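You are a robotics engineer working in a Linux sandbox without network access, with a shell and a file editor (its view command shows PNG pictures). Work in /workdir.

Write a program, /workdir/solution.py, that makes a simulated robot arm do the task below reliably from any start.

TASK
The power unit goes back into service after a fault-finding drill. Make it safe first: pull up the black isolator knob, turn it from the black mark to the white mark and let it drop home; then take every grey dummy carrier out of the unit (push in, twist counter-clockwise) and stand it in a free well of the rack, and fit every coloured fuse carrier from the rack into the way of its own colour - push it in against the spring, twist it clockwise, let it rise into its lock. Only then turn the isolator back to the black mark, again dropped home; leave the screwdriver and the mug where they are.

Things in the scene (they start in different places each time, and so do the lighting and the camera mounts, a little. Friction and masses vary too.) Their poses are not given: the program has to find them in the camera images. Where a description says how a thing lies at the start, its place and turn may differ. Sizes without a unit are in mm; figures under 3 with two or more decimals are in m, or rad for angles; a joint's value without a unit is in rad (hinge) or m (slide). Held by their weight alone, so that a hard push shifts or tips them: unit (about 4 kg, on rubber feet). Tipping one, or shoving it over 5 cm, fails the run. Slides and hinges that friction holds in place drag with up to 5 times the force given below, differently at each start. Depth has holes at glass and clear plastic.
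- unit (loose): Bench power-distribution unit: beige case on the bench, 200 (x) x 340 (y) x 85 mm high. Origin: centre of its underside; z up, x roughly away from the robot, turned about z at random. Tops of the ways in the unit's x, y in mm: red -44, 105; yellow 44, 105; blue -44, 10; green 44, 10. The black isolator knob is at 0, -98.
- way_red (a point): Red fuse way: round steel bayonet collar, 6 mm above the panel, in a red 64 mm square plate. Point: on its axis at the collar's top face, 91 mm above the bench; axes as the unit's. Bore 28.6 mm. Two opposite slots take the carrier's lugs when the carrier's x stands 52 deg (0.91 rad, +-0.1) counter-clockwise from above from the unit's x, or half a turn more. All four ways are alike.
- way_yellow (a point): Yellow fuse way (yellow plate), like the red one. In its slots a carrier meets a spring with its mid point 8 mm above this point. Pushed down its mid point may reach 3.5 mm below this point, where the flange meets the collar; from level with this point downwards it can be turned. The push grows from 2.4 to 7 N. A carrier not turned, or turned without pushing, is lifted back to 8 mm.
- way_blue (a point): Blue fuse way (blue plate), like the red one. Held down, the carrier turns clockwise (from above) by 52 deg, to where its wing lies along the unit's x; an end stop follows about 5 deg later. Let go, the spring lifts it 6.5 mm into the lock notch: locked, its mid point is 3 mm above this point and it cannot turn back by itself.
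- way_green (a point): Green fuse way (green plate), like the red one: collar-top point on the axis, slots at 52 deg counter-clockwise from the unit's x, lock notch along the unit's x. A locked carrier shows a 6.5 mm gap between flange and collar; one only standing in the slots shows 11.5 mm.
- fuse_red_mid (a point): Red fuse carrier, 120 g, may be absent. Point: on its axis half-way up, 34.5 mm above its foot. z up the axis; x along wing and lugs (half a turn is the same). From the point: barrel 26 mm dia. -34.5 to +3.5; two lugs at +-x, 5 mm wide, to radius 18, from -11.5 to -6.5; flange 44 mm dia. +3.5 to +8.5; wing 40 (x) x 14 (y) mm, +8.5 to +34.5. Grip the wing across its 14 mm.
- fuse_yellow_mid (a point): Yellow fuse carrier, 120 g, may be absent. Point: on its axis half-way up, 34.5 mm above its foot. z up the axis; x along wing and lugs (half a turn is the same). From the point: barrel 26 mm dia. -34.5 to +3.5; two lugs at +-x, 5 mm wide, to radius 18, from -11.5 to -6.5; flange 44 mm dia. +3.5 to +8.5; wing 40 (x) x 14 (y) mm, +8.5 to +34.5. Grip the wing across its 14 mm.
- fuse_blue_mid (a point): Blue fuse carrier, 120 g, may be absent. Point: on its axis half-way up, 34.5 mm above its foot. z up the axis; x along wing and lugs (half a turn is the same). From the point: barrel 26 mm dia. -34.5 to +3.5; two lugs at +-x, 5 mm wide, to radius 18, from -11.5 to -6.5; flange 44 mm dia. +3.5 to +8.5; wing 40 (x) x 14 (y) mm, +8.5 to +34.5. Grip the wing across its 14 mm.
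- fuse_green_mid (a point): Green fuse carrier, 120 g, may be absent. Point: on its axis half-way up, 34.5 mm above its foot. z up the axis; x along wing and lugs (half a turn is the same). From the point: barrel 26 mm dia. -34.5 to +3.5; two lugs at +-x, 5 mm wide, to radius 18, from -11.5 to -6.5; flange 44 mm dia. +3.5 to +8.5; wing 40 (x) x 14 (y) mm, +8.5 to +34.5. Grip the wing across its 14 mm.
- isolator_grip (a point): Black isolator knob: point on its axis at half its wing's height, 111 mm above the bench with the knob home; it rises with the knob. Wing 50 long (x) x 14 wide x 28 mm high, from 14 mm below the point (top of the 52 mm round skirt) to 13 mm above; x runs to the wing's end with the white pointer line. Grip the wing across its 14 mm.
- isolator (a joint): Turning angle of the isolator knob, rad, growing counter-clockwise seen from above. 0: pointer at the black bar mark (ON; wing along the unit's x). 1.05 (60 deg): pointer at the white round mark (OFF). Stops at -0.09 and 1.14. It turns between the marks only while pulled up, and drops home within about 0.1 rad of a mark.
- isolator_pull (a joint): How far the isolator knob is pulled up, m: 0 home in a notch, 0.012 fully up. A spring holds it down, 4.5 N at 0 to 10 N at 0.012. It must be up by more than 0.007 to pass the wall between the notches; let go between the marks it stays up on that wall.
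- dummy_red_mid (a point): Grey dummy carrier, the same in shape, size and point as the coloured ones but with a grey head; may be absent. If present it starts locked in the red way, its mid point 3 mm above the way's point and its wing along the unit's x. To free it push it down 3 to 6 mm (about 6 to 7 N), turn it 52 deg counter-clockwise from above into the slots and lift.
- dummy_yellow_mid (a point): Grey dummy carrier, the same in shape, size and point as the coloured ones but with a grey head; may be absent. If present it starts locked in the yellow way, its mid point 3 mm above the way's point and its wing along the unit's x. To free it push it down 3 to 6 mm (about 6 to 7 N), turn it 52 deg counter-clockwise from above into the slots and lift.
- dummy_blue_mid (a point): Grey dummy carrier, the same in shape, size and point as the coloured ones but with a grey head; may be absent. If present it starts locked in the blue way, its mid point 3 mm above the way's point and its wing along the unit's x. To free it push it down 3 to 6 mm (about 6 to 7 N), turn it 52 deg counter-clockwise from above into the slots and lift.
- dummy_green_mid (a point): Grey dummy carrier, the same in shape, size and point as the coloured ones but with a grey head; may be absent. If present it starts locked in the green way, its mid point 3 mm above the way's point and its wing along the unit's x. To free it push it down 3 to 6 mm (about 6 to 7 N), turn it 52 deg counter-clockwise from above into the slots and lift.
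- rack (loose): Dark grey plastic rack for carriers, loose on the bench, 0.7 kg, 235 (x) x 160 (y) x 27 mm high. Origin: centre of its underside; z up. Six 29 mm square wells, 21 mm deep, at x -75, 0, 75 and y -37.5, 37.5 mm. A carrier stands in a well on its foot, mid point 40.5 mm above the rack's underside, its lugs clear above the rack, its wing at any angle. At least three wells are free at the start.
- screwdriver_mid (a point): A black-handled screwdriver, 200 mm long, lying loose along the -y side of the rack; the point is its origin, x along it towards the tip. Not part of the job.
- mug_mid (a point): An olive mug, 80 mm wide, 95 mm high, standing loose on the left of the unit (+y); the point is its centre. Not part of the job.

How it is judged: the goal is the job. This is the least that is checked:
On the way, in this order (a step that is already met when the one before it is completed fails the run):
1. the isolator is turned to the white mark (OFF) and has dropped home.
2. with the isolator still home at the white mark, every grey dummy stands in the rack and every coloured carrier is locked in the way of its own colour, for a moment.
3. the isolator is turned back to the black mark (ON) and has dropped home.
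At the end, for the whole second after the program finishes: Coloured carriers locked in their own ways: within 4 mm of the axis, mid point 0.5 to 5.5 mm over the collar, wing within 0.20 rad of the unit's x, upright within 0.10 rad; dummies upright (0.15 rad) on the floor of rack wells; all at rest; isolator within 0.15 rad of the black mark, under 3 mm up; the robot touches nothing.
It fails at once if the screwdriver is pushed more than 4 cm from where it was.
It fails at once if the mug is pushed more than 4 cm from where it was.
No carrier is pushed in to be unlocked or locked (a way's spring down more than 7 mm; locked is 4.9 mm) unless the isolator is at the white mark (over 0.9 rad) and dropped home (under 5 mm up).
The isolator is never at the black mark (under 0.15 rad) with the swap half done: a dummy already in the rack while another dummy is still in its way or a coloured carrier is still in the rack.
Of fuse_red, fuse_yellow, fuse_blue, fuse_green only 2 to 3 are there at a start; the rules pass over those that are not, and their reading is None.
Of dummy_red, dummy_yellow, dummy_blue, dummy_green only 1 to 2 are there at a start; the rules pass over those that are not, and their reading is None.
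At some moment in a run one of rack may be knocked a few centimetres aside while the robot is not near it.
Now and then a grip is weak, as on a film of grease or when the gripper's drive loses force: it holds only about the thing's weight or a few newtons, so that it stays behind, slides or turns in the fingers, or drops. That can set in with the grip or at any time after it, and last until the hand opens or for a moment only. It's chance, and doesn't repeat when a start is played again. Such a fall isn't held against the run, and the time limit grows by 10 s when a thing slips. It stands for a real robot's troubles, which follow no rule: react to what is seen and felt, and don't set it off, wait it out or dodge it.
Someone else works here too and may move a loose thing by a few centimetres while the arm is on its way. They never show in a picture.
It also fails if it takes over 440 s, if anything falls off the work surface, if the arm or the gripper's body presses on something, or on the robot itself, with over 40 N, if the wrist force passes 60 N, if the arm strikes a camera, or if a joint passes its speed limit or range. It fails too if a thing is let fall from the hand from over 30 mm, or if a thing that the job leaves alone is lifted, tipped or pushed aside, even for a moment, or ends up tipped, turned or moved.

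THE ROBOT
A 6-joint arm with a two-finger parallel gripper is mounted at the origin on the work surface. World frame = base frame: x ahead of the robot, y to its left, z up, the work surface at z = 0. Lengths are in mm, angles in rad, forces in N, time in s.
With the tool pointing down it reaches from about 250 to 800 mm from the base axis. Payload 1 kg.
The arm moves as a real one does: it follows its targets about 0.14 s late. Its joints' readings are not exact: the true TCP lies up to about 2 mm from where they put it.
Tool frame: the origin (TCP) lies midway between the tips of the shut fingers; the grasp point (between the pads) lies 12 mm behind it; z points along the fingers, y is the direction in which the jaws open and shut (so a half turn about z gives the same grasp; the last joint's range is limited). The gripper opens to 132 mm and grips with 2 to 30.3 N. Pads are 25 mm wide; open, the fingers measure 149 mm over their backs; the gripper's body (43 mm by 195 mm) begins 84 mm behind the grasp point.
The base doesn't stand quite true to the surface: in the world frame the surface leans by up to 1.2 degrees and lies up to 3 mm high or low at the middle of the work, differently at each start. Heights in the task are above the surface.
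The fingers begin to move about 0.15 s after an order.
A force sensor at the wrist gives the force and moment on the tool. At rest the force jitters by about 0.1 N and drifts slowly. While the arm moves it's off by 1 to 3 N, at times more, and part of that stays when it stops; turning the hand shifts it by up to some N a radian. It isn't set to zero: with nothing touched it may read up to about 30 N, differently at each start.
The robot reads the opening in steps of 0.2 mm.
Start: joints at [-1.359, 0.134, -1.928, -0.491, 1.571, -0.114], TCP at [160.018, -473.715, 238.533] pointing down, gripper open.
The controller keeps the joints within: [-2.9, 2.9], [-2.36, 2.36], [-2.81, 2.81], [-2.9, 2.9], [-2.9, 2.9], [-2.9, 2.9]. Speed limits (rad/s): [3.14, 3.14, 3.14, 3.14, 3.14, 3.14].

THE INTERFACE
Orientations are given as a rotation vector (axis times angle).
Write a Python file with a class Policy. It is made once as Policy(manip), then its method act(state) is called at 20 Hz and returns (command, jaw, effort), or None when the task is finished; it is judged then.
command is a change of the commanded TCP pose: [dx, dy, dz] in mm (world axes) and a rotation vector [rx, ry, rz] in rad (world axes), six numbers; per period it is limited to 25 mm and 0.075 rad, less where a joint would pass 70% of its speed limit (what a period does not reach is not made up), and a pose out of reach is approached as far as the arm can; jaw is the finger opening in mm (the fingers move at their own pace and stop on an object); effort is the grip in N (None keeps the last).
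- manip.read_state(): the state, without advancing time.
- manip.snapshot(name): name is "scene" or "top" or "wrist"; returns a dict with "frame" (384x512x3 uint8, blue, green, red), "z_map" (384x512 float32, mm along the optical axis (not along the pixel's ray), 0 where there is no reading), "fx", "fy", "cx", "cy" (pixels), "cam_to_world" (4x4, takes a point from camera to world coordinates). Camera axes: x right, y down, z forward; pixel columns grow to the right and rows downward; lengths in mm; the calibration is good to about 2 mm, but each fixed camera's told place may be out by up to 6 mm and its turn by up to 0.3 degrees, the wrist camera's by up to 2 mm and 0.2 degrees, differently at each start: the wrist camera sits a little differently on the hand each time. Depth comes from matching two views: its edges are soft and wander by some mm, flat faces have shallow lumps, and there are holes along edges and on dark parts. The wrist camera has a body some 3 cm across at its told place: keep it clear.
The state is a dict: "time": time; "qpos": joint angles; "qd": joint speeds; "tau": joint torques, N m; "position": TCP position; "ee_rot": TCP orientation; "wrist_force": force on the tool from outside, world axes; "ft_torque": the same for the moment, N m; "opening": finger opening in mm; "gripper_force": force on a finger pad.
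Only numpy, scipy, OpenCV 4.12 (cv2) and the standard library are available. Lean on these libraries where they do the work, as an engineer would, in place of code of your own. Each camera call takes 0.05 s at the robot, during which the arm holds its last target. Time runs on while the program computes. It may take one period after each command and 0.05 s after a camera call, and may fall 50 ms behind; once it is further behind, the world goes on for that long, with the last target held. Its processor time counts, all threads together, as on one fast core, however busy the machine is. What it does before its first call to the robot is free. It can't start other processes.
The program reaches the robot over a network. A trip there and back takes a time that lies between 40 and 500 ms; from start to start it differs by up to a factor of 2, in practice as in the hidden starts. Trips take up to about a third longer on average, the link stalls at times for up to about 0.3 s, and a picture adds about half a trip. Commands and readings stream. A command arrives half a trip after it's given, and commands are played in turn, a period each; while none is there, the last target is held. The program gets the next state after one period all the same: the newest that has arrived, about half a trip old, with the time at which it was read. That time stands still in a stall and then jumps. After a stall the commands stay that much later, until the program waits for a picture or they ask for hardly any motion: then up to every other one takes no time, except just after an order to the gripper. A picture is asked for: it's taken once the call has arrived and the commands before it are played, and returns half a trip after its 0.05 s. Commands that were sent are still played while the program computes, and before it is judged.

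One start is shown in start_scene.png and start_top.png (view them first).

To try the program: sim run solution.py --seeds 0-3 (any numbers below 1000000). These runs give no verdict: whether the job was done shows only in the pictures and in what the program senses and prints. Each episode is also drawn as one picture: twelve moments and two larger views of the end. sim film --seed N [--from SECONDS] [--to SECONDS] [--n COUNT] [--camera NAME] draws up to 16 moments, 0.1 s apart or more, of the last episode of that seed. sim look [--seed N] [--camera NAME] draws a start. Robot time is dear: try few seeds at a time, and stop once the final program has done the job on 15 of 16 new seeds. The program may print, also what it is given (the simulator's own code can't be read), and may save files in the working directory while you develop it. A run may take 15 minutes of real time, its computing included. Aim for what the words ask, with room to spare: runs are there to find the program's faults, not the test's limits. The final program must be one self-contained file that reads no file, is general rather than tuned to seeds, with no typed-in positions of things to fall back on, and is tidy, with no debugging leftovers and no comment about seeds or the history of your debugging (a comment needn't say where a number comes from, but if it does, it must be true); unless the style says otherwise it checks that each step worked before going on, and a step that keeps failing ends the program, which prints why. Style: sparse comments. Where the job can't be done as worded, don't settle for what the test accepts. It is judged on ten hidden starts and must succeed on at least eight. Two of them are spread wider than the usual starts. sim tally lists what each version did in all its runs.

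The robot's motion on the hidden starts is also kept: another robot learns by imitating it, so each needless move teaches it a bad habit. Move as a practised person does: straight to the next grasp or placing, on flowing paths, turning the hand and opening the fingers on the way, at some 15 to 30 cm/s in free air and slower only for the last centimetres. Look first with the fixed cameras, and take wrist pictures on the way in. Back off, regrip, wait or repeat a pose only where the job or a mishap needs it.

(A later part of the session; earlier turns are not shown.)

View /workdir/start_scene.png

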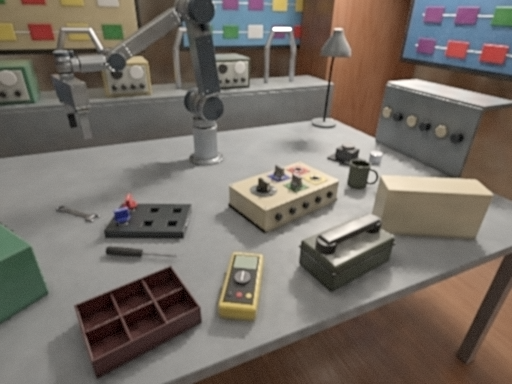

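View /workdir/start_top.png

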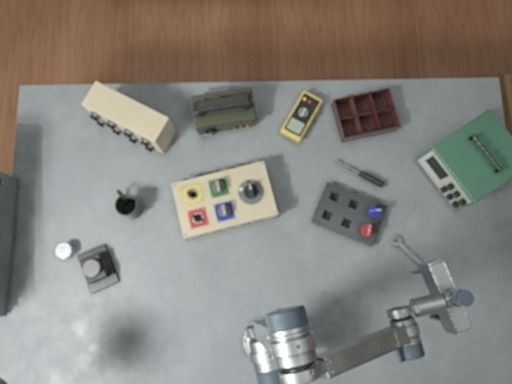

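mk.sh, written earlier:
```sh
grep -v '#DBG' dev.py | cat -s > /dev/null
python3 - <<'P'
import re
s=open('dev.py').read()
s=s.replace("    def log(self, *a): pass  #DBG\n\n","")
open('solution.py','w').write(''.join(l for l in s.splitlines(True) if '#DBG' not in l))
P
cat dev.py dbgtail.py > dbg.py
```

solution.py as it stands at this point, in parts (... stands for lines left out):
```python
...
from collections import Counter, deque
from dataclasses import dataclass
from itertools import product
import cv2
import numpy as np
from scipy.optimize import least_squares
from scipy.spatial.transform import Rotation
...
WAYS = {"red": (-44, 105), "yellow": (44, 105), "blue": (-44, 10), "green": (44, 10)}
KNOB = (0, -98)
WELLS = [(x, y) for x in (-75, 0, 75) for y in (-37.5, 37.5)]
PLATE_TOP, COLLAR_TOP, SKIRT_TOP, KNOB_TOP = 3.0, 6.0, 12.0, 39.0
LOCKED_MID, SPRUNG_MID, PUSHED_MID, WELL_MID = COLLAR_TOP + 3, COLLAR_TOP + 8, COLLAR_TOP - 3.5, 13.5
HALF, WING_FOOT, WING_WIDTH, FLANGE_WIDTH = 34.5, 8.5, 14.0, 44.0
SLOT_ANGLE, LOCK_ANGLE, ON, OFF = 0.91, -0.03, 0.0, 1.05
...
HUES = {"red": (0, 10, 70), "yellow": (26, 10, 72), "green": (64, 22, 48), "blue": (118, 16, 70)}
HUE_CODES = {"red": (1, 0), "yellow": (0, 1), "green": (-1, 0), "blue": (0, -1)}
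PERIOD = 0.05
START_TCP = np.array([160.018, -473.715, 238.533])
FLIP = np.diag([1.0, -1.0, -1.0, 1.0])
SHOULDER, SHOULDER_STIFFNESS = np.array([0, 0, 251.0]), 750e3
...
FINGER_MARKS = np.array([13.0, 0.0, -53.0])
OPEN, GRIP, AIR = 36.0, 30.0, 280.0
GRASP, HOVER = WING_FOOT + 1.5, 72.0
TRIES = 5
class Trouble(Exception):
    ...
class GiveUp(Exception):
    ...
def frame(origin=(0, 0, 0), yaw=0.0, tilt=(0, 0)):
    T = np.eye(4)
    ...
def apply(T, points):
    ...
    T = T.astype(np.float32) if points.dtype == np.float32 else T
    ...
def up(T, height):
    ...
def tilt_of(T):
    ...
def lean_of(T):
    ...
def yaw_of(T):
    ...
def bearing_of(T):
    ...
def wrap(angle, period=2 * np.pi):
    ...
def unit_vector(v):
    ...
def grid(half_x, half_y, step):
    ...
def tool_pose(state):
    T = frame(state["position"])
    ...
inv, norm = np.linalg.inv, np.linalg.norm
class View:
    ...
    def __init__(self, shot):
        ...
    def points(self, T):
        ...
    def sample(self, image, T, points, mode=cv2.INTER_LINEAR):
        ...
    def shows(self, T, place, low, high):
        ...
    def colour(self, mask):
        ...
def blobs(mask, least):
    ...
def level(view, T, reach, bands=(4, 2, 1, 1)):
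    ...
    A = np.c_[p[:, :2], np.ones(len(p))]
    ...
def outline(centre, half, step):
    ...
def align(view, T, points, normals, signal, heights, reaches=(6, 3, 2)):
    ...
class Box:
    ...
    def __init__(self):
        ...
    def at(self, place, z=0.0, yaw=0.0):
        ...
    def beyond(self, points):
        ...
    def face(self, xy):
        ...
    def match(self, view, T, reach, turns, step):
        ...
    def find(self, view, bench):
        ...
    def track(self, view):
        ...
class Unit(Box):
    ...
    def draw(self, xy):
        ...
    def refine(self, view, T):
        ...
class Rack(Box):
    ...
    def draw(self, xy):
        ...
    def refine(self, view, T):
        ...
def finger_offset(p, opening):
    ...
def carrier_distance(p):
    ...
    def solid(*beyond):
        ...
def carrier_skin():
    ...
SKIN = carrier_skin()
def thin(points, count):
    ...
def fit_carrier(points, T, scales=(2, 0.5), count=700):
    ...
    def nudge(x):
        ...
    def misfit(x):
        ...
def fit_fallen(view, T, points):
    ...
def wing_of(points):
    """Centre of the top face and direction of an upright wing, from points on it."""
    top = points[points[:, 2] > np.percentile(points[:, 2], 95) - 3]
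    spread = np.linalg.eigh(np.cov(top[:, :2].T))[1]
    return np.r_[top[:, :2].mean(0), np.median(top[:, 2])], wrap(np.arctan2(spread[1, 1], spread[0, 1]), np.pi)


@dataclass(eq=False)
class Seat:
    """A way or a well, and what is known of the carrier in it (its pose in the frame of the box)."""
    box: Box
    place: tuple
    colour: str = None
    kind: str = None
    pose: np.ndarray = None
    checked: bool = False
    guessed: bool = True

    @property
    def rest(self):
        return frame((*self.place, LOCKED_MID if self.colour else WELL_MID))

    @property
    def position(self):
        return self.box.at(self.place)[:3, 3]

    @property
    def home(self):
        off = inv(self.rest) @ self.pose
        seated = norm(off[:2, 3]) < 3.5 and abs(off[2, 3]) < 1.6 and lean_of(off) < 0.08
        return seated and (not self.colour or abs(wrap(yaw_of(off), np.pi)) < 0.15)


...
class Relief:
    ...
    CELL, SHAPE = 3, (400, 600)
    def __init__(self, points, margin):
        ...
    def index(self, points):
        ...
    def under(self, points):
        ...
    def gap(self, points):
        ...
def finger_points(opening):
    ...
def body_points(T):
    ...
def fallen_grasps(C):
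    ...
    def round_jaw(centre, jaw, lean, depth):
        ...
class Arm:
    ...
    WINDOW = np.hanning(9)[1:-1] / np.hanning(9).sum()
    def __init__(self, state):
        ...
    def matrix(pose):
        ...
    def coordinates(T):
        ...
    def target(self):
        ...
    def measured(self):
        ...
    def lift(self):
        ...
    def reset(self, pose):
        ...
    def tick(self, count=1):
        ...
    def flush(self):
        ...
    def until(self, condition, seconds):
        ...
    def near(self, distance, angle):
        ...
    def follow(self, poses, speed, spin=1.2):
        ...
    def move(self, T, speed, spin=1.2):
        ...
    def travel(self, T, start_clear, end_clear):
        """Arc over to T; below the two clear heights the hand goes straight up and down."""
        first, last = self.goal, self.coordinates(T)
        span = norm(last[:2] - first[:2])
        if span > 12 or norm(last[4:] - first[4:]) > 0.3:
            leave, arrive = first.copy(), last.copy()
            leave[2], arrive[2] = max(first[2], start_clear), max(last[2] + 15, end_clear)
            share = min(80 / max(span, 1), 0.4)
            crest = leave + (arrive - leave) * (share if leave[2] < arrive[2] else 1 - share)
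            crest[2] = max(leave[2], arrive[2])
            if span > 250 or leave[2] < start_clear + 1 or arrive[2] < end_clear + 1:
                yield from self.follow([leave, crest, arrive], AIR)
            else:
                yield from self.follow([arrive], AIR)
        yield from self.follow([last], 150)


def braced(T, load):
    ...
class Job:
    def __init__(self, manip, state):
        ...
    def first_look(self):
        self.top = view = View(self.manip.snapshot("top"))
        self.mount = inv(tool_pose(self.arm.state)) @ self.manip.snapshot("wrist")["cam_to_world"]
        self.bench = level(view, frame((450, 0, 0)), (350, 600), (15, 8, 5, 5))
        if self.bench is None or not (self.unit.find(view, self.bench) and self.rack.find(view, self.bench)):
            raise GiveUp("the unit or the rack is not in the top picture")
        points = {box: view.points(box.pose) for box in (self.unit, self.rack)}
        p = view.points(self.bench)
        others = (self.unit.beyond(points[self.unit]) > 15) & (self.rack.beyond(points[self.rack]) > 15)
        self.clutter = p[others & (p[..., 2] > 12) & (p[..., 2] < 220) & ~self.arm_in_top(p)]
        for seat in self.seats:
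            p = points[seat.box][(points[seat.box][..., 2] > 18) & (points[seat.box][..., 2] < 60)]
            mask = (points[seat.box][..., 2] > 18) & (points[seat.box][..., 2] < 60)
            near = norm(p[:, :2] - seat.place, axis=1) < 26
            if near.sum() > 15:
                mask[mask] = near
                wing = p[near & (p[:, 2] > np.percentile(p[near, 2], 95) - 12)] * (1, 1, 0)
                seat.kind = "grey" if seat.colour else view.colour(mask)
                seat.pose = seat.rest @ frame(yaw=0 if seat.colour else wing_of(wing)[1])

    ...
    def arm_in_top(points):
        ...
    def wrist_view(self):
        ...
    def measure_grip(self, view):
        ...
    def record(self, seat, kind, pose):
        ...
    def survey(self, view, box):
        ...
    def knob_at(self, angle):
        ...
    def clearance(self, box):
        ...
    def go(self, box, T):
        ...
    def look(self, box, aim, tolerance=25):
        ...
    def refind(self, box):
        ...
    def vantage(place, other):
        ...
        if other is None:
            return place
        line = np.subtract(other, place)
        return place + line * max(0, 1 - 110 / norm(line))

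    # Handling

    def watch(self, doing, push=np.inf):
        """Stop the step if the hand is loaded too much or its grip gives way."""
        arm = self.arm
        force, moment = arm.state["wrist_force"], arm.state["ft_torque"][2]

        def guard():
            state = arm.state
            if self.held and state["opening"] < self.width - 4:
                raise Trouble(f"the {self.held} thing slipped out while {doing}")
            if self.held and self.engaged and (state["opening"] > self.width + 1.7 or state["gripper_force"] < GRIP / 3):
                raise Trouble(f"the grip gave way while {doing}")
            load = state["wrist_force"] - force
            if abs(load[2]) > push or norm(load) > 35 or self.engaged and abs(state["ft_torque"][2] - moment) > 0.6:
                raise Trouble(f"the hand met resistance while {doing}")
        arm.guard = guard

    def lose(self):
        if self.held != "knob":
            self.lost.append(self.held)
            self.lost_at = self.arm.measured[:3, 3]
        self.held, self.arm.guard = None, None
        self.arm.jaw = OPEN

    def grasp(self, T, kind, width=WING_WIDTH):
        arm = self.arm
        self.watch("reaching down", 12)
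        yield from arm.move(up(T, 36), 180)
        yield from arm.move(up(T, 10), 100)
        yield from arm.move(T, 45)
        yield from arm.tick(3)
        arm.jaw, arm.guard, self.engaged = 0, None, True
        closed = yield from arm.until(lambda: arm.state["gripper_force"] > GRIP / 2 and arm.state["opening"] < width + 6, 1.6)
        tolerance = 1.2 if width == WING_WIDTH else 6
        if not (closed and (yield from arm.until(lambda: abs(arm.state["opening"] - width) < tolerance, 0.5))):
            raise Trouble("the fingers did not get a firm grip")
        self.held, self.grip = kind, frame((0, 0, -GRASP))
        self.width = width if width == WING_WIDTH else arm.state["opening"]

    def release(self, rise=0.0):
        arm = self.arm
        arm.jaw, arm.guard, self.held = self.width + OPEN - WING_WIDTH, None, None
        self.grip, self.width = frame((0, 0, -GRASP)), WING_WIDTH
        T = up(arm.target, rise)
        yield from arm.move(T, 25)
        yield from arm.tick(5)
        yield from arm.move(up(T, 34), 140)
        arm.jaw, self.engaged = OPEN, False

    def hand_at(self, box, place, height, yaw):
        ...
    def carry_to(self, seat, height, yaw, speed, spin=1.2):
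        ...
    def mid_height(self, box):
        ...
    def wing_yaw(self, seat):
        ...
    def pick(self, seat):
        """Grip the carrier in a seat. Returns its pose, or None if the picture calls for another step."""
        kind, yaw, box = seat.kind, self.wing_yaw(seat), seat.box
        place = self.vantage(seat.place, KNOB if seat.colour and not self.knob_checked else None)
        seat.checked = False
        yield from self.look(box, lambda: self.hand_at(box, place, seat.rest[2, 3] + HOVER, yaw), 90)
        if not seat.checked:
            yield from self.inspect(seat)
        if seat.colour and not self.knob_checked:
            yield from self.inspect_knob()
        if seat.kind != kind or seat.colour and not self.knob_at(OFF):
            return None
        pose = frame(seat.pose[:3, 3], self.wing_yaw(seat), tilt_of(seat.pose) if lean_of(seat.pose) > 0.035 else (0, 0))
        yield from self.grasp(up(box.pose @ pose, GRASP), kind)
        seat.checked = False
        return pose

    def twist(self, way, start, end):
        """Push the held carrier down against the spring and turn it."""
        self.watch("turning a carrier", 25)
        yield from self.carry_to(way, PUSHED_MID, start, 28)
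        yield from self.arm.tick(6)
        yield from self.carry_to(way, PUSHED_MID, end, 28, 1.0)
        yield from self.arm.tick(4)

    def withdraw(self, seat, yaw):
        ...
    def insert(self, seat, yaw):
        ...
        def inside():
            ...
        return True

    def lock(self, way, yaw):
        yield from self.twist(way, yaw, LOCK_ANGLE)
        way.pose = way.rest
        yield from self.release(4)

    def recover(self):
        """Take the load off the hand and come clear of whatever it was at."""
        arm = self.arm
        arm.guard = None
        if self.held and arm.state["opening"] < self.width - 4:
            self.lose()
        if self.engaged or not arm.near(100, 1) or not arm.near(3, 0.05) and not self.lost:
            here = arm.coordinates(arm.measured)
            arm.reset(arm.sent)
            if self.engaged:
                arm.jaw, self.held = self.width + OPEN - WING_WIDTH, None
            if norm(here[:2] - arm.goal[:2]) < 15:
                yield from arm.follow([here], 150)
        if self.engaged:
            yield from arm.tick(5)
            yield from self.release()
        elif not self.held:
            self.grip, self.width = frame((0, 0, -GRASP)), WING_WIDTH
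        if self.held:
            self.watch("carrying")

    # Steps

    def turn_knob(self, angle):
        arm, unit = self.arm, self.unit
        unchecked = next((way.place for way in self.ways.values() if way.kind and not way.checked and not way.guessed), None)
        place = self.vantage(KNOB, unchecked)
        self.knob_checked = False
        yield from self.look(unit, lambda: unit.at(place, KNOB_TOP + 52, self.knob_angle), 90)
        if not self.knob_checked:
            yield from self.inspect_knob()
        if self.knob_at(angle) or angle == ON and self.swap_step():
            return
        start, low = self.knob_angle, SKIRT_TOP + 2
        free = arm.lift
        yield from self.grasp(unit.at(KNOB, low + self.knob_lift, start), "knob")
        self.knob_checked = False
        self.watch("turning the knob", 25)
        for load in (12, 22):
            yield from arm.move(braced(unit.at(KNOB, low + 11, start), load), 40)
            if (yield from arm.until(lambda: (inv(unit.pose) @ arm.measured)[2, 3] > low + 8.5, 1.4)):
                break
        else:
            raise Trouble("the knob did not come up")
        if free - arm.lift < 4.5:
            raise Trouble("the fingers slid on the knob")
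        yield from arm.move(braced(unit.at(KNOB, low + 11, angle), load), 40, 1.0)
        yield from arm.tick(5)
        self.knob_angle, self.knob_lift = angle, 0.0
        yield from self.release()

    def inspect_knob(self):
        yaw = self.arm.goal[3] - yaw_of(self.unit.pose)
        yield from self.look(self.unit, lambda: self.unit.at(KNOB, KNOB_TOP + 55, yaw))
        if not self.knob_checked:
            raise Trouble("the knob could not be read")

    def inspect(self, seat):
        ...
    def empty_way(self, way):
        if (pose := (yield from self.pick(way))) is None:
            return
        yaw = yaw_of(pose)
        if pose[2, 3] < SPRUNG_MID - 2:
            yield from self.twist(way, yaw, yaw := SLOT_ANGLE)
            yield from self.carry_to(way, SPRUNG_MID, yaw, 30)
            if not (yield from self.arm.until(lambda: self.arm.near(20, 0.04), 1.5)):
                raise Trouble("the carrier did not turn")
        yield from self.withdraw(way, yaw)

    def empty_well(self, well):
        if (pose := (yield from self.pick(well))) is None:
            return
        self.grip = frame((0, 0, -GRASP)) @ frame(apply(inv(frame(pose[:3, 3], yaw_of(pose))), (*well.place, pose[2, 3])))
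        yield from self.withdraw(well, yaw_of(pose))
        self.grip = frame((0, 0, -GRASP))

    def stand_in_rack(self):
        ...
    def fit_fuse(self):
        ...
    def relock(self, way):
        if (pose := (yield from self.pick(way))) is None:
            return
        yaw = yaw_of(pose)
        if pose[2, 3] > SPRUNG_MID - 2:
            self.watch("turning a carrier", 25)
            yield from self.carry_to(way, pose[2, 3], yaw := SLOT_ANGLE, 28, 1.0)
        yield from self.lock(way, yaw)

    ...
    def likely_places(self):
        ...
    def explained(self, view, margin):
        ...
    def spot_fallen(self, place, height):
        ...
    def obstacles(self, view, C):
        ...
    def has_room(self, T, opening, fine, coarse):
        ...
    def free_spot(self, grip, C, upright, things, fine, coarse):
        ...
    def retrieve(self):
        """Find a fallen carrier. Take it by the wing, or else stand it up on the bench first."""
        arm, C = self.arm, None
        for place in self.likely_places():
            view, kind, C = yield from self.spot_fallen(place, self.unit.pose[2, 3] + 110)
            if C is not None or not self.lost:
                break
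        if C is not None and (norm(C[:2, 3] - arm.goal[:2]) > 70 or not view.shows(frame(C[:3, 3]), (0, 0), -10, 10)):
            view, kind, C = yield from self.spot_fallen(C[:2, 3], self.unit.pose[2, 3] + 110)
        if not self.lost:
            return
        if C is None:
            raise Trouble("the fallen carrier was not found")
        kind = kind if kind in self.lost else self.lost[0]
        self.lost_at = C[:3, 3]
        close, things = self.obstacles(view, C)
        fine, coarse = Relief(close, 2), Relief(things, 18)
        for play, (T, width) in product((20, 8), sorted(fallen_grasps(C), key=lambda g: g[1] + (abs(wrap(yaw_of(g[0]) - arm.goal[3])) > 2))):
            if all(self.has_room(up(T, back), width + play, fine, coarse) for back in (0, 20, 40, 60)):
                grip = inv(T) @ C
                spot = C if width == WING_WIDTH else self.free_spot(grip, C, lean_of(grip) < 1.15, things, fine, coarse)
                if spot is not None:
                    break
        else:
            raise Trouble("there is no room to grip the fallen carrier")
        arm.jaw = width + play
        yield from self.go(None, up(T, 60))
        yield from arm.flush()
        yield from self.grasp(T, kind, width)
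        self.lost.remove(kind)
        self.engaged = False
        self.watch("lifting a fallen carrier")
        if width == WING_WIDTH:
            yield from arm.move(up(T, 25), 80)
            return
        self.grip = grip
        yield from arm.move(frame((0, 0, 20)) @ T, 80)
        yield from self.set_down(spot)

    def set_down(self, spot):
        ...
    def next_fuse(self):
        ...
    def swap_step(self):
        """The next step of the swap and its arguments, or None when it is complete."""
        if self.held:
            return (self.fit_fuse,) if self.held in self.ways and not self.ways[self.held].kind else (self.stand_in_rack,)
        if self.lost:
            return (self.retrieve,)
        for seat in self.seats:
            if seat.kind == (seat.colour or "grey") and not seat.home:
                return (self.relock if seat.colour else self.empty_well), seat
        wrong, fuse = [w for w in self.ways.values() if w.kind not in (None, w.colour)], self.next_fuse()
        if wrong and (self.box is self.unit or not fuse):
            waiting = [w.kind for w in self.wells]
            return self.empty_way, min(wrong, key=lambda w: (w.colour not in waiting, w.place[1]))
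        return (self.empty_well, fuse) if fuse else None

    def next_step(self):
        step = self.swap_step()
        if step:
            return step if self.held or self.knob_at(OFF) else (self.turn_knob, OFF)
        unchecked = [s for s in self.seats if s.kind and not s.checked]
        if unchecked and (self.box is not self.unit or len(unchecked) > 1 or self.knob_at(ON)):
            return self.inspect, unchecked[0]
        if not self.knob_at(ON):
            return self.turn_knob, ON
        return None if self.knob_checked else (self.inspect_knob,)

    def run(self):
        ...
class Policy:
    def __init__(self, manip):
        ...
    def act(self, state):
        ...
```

```bash
cd /workdir; cat > ed.py <<'E'
import re
class Ed:
    def __init__(s,f='dev.py'): s.f=f; s.s=open(f).read()
    def rep(s,a,b):
        assert s.s.count(a)==1,(s.s.count(a),a); s.s=s.s.replace(a,b)
    def fn(s,name,new):
        m=re.search(r'^( *)def %s\(.*?(?=^\1(?:def |@|#)|^(?:def|class|#) |\Z)'%name,s.s,re.S|re.M)
        old=m.group(0);tail=old[len(old.rstrip('\n')):]
        s.s=s.s[:m.start()]+new.strip('\n')+tail+s.s[m.end():]
    def save(s): open(s.f,'w').write(s.s)
E
python3 - <<'E'
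from ed import Ed
e=Ed()
e.rep('''            if span > 250 or leave[2] < start_clear + 1 or arrive[2] < end_clear + 1:
                yield from self.follow([leave, crest, arrive], AIR)
            else:
                yield from self.follow([arrive], AIR)
''','''            yield from self.follow([leave, crest, arrive], AIR)
''')
e.rep('''            p = points[seat.box][(points[seat.box][..., 2] > 18) & (points[seat.box][..., 2] < 60)]
            mask = (points[seat.box][..., 2] > 18) & (points[seat.box][..., 2] < 60)
            near = norm(p[:, :2] - seat.place, axis=1) < 26
            if near.sum() > 15:
                mask[mask] = near
                wing = p[near & (p[:, 2] > np.percentile(p[near, 2], 95) - 12)] * (1, 1, 0)
''','''            p = points[seat.box]
            mask = (abs(p[..., 2] - 39) < 21) & (np.hypot(p[..., 0] - seat.place[0], p[..., 1] - seat.place[1]) < 26)
            if mask.sum() > 15:
                wing = p[mask & (p[..., 2] > np.percentile(p[mask, 2], 95) - 12)] * (1, 1, 0)
''')
e.fn('recover','''
    def recover(self):
        """Take the load off the hand and let go of anything that is in a seat."""
        arm = self.arm
        arm.guard = None
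        if norm(arm.goal[:3] - arm.sent[:3]) < 25:
            arm.reset(arm.sent)
        if self.engaged:
            arm.jaw = self.width + OPEN - WING_WIDTH
            here, pose = arm.coordinates(arm.measured), arm.goal.copy()
            pose[2], pose[3] = max(pose[2], here[2]), here[3]
            yield from arm.follow([pose], 100)
            yield from self.release()
        elif self.held and arm.state["opening"] < self.width - 4:
            self.lose()
        elif self.held:
            self.watch("carrying")
''')
e.fn('lose','''
    def lose(self):
        """Note that the carrier has left the hand; right over an empty seat it is first sought there."""
        hand = self.arm.measured
        seat = min(self.seats, key=lambda s: norm(s.position[:2] - hand[:2, 3]))
        if not seat.kind and norm(seat.position[:2] - hand[:2, 3]) < 12:
            seat.kind, seat.checked, seat.guessed = self.held, False, False
            seat.pose = up(seat.rest, 5) @ frame(yaw=yaw_of(inv(seat.box.pose) @ hand))
        else:
            self.lost.append(self.held)
            self.lost_at = hand[:3, 3]
        self.let_go()
        self.arm.jaw = OPEN

    def let_go(self):
        self.arm.jaw, self.arm.guard = self.width + OPEN - WING_WIDTH, None
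        self.held, self.grip, self.width = None, frame((0, 0, -GRASP)), WING_WIDTH
''')
e.rep('''        arm.jaw, arm.guard, self.held = self.width + OPEN - WING_WIDTH, None, None
        self.grip, self.width = frame((0, 0, -GRASP)), WING_WIDTH
''','''        self.let_go()
''')
e.rep('''        self.grip = frame((0, 0, -GRASP)) @ frame(apply(inv(frame(pose[:3, 3], yaw_of(pose))), (*well.place, pose[2, 3])))
        yield from self.withdraw(well, yaw_of(pose))
        self.grip = frame((0, 0, -GRASP))
''','''        yield from self.withdraw(well, yaw_of(pose))
''')
e.rep('''        if seat.kind != kind or seat.colour and not self.knob_at(OFF):''','''        if seat.kind != kind or seat.done or seat.colour and not self.knob_at(OFF):''')
e.rep('''    @property
    def home(self):
        off''','''    @property
    def suited(self):
        return self.kind == (self.colour or "grey")

    @property
    def done(self):
        if not self.suited:
            return False
        off''')
e.rep('''if seat.kind == (seat.colour or "grey") and not seat.home:''','''if seat.suited and not seat.done:''')
e.rep('''        unchecked = next((way.place for way in self.ways.values() if way.kind and not way.checked and not way.guessed), None)
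        place = self.vantage(KNOB, unchecked)
''','''        fitted = [way for way in self.ways.values() if way.suited and not way.checked]
        place = self.vantage(KNOB, fitted[0].place if fitted else None)
''')
e.rep('''        if not self.knob_checked:
            yield from self.inspect_knob()
        if self.knob_at(angle)''','''        if unseen := [way for way in fitted if not way.checked]:
            yield from self.inspect(unseen[0])
            return
        if not self.knob_checked:
            yield from self.inspect_knob()
        if self.knob_at(angle)''')
e.rep('''        unchecked = [s for s in self.seats if s.kind and not s.checked]
        if unchecked and (self.box is not self.unit or len(unchecked) > 1 or self.knob_at(ON)):
            return self.inspect, unchecked[0]
''','''        for well in self.wells:
            if well.kind and not well.checked:
                return self.inspect, well
''')
e.rep('''    def watch(self, doing, push=np.inf):''','''    def watch(self, doing, push=np.inf, firm=False):''')
e.rep('''if self.held and self.engaged and (state''','''if firm and (state''')
e.rep('''or self.engaged and abs(state["ft_torque"]''','''or firm and abs(state["ft_torque"]''')
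e.s=e.s.replace('self.watch("turning a carrier", 25)','self.watch("turning a carrier", 25, firm=True)').replace('self.watch("turning the knob", 25)','self.watch("turning the knob", 25, firm=True)')
e.rep('''        arm, C = self.arm, None
''','''        arm, C = self.arm, None
        yield from arm.flush()
''')
e.rep('''            yield from self.twist(way, yaw, yaw := SLOT_ANGLE)
''','''            yield from self.twist(way, yaw, SLOT_ANGLE)
            yaw = SLOT_ANGLE
''')
e.rep('''            yield from self.carry_to(way, pose[2, 3], yaw := SLOT_ANGLE, 28, 1.0)
''','''            yaw = SLOT_ANGLE
            yield from self.carry_to(way, pose[2, 3], yaw, 28, 1.0)
''')
e.save()
E
sh mk.sh; rm data/run_*.txt; time sim run dbg.py --seeds 0,2,3
```

```text
seed 0: ran (58.82 s, 1.32 s of it while the program computed)
  peaks (forces smoothed over 0.04 s; joint_speed as a share of its limit): {'wrist_N': 18.74, 'joint_speed': 0.44}; upsets: ['rack knocked at 48.3 s']
  printed:
    Done: the carriers are swapped and the isolator is on.
    /workdir/data/run_5100
seed 2: ran (74.42 s, 1.62 s of it while the program computed)
  peaks (forces smoothed over 0.04 s; joint_speed as a share of its limit): {'wrist_N': 17.19, 'joint_speed': 0.45}; upsets: ['rack knocked at 47.2 s']
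  printed:
    25.9 s: the yellow thing slipped out while carrying
    Done: the carriers are swapped and the isolator is on.
    /workdir/data/run_381
seed 3: ran (71.42 s, 1.56 s of it while the program computed)
  peaks (forces smoothed over 0.04 s; joint_speed as a share of its limit): {'wrist_N': 13.72, 'joint_speed': 0.46}; upsets: ['rack knocked at 41.9 s']
  printed:
    Done: the carriers are swapped and the isolator is on.
    /workdir/data/run_4629
seed 0 drawn, picture: /workdir/pics/film_11_0.png
seed 2 drawn, picture: /workdir/pics/film_11_2.png
seed 3 drawn, picture: /workdir/pics/film_11_3.png
3 run

real	1m17.059s
user	0m0.023s
sys	0m0.005s
```

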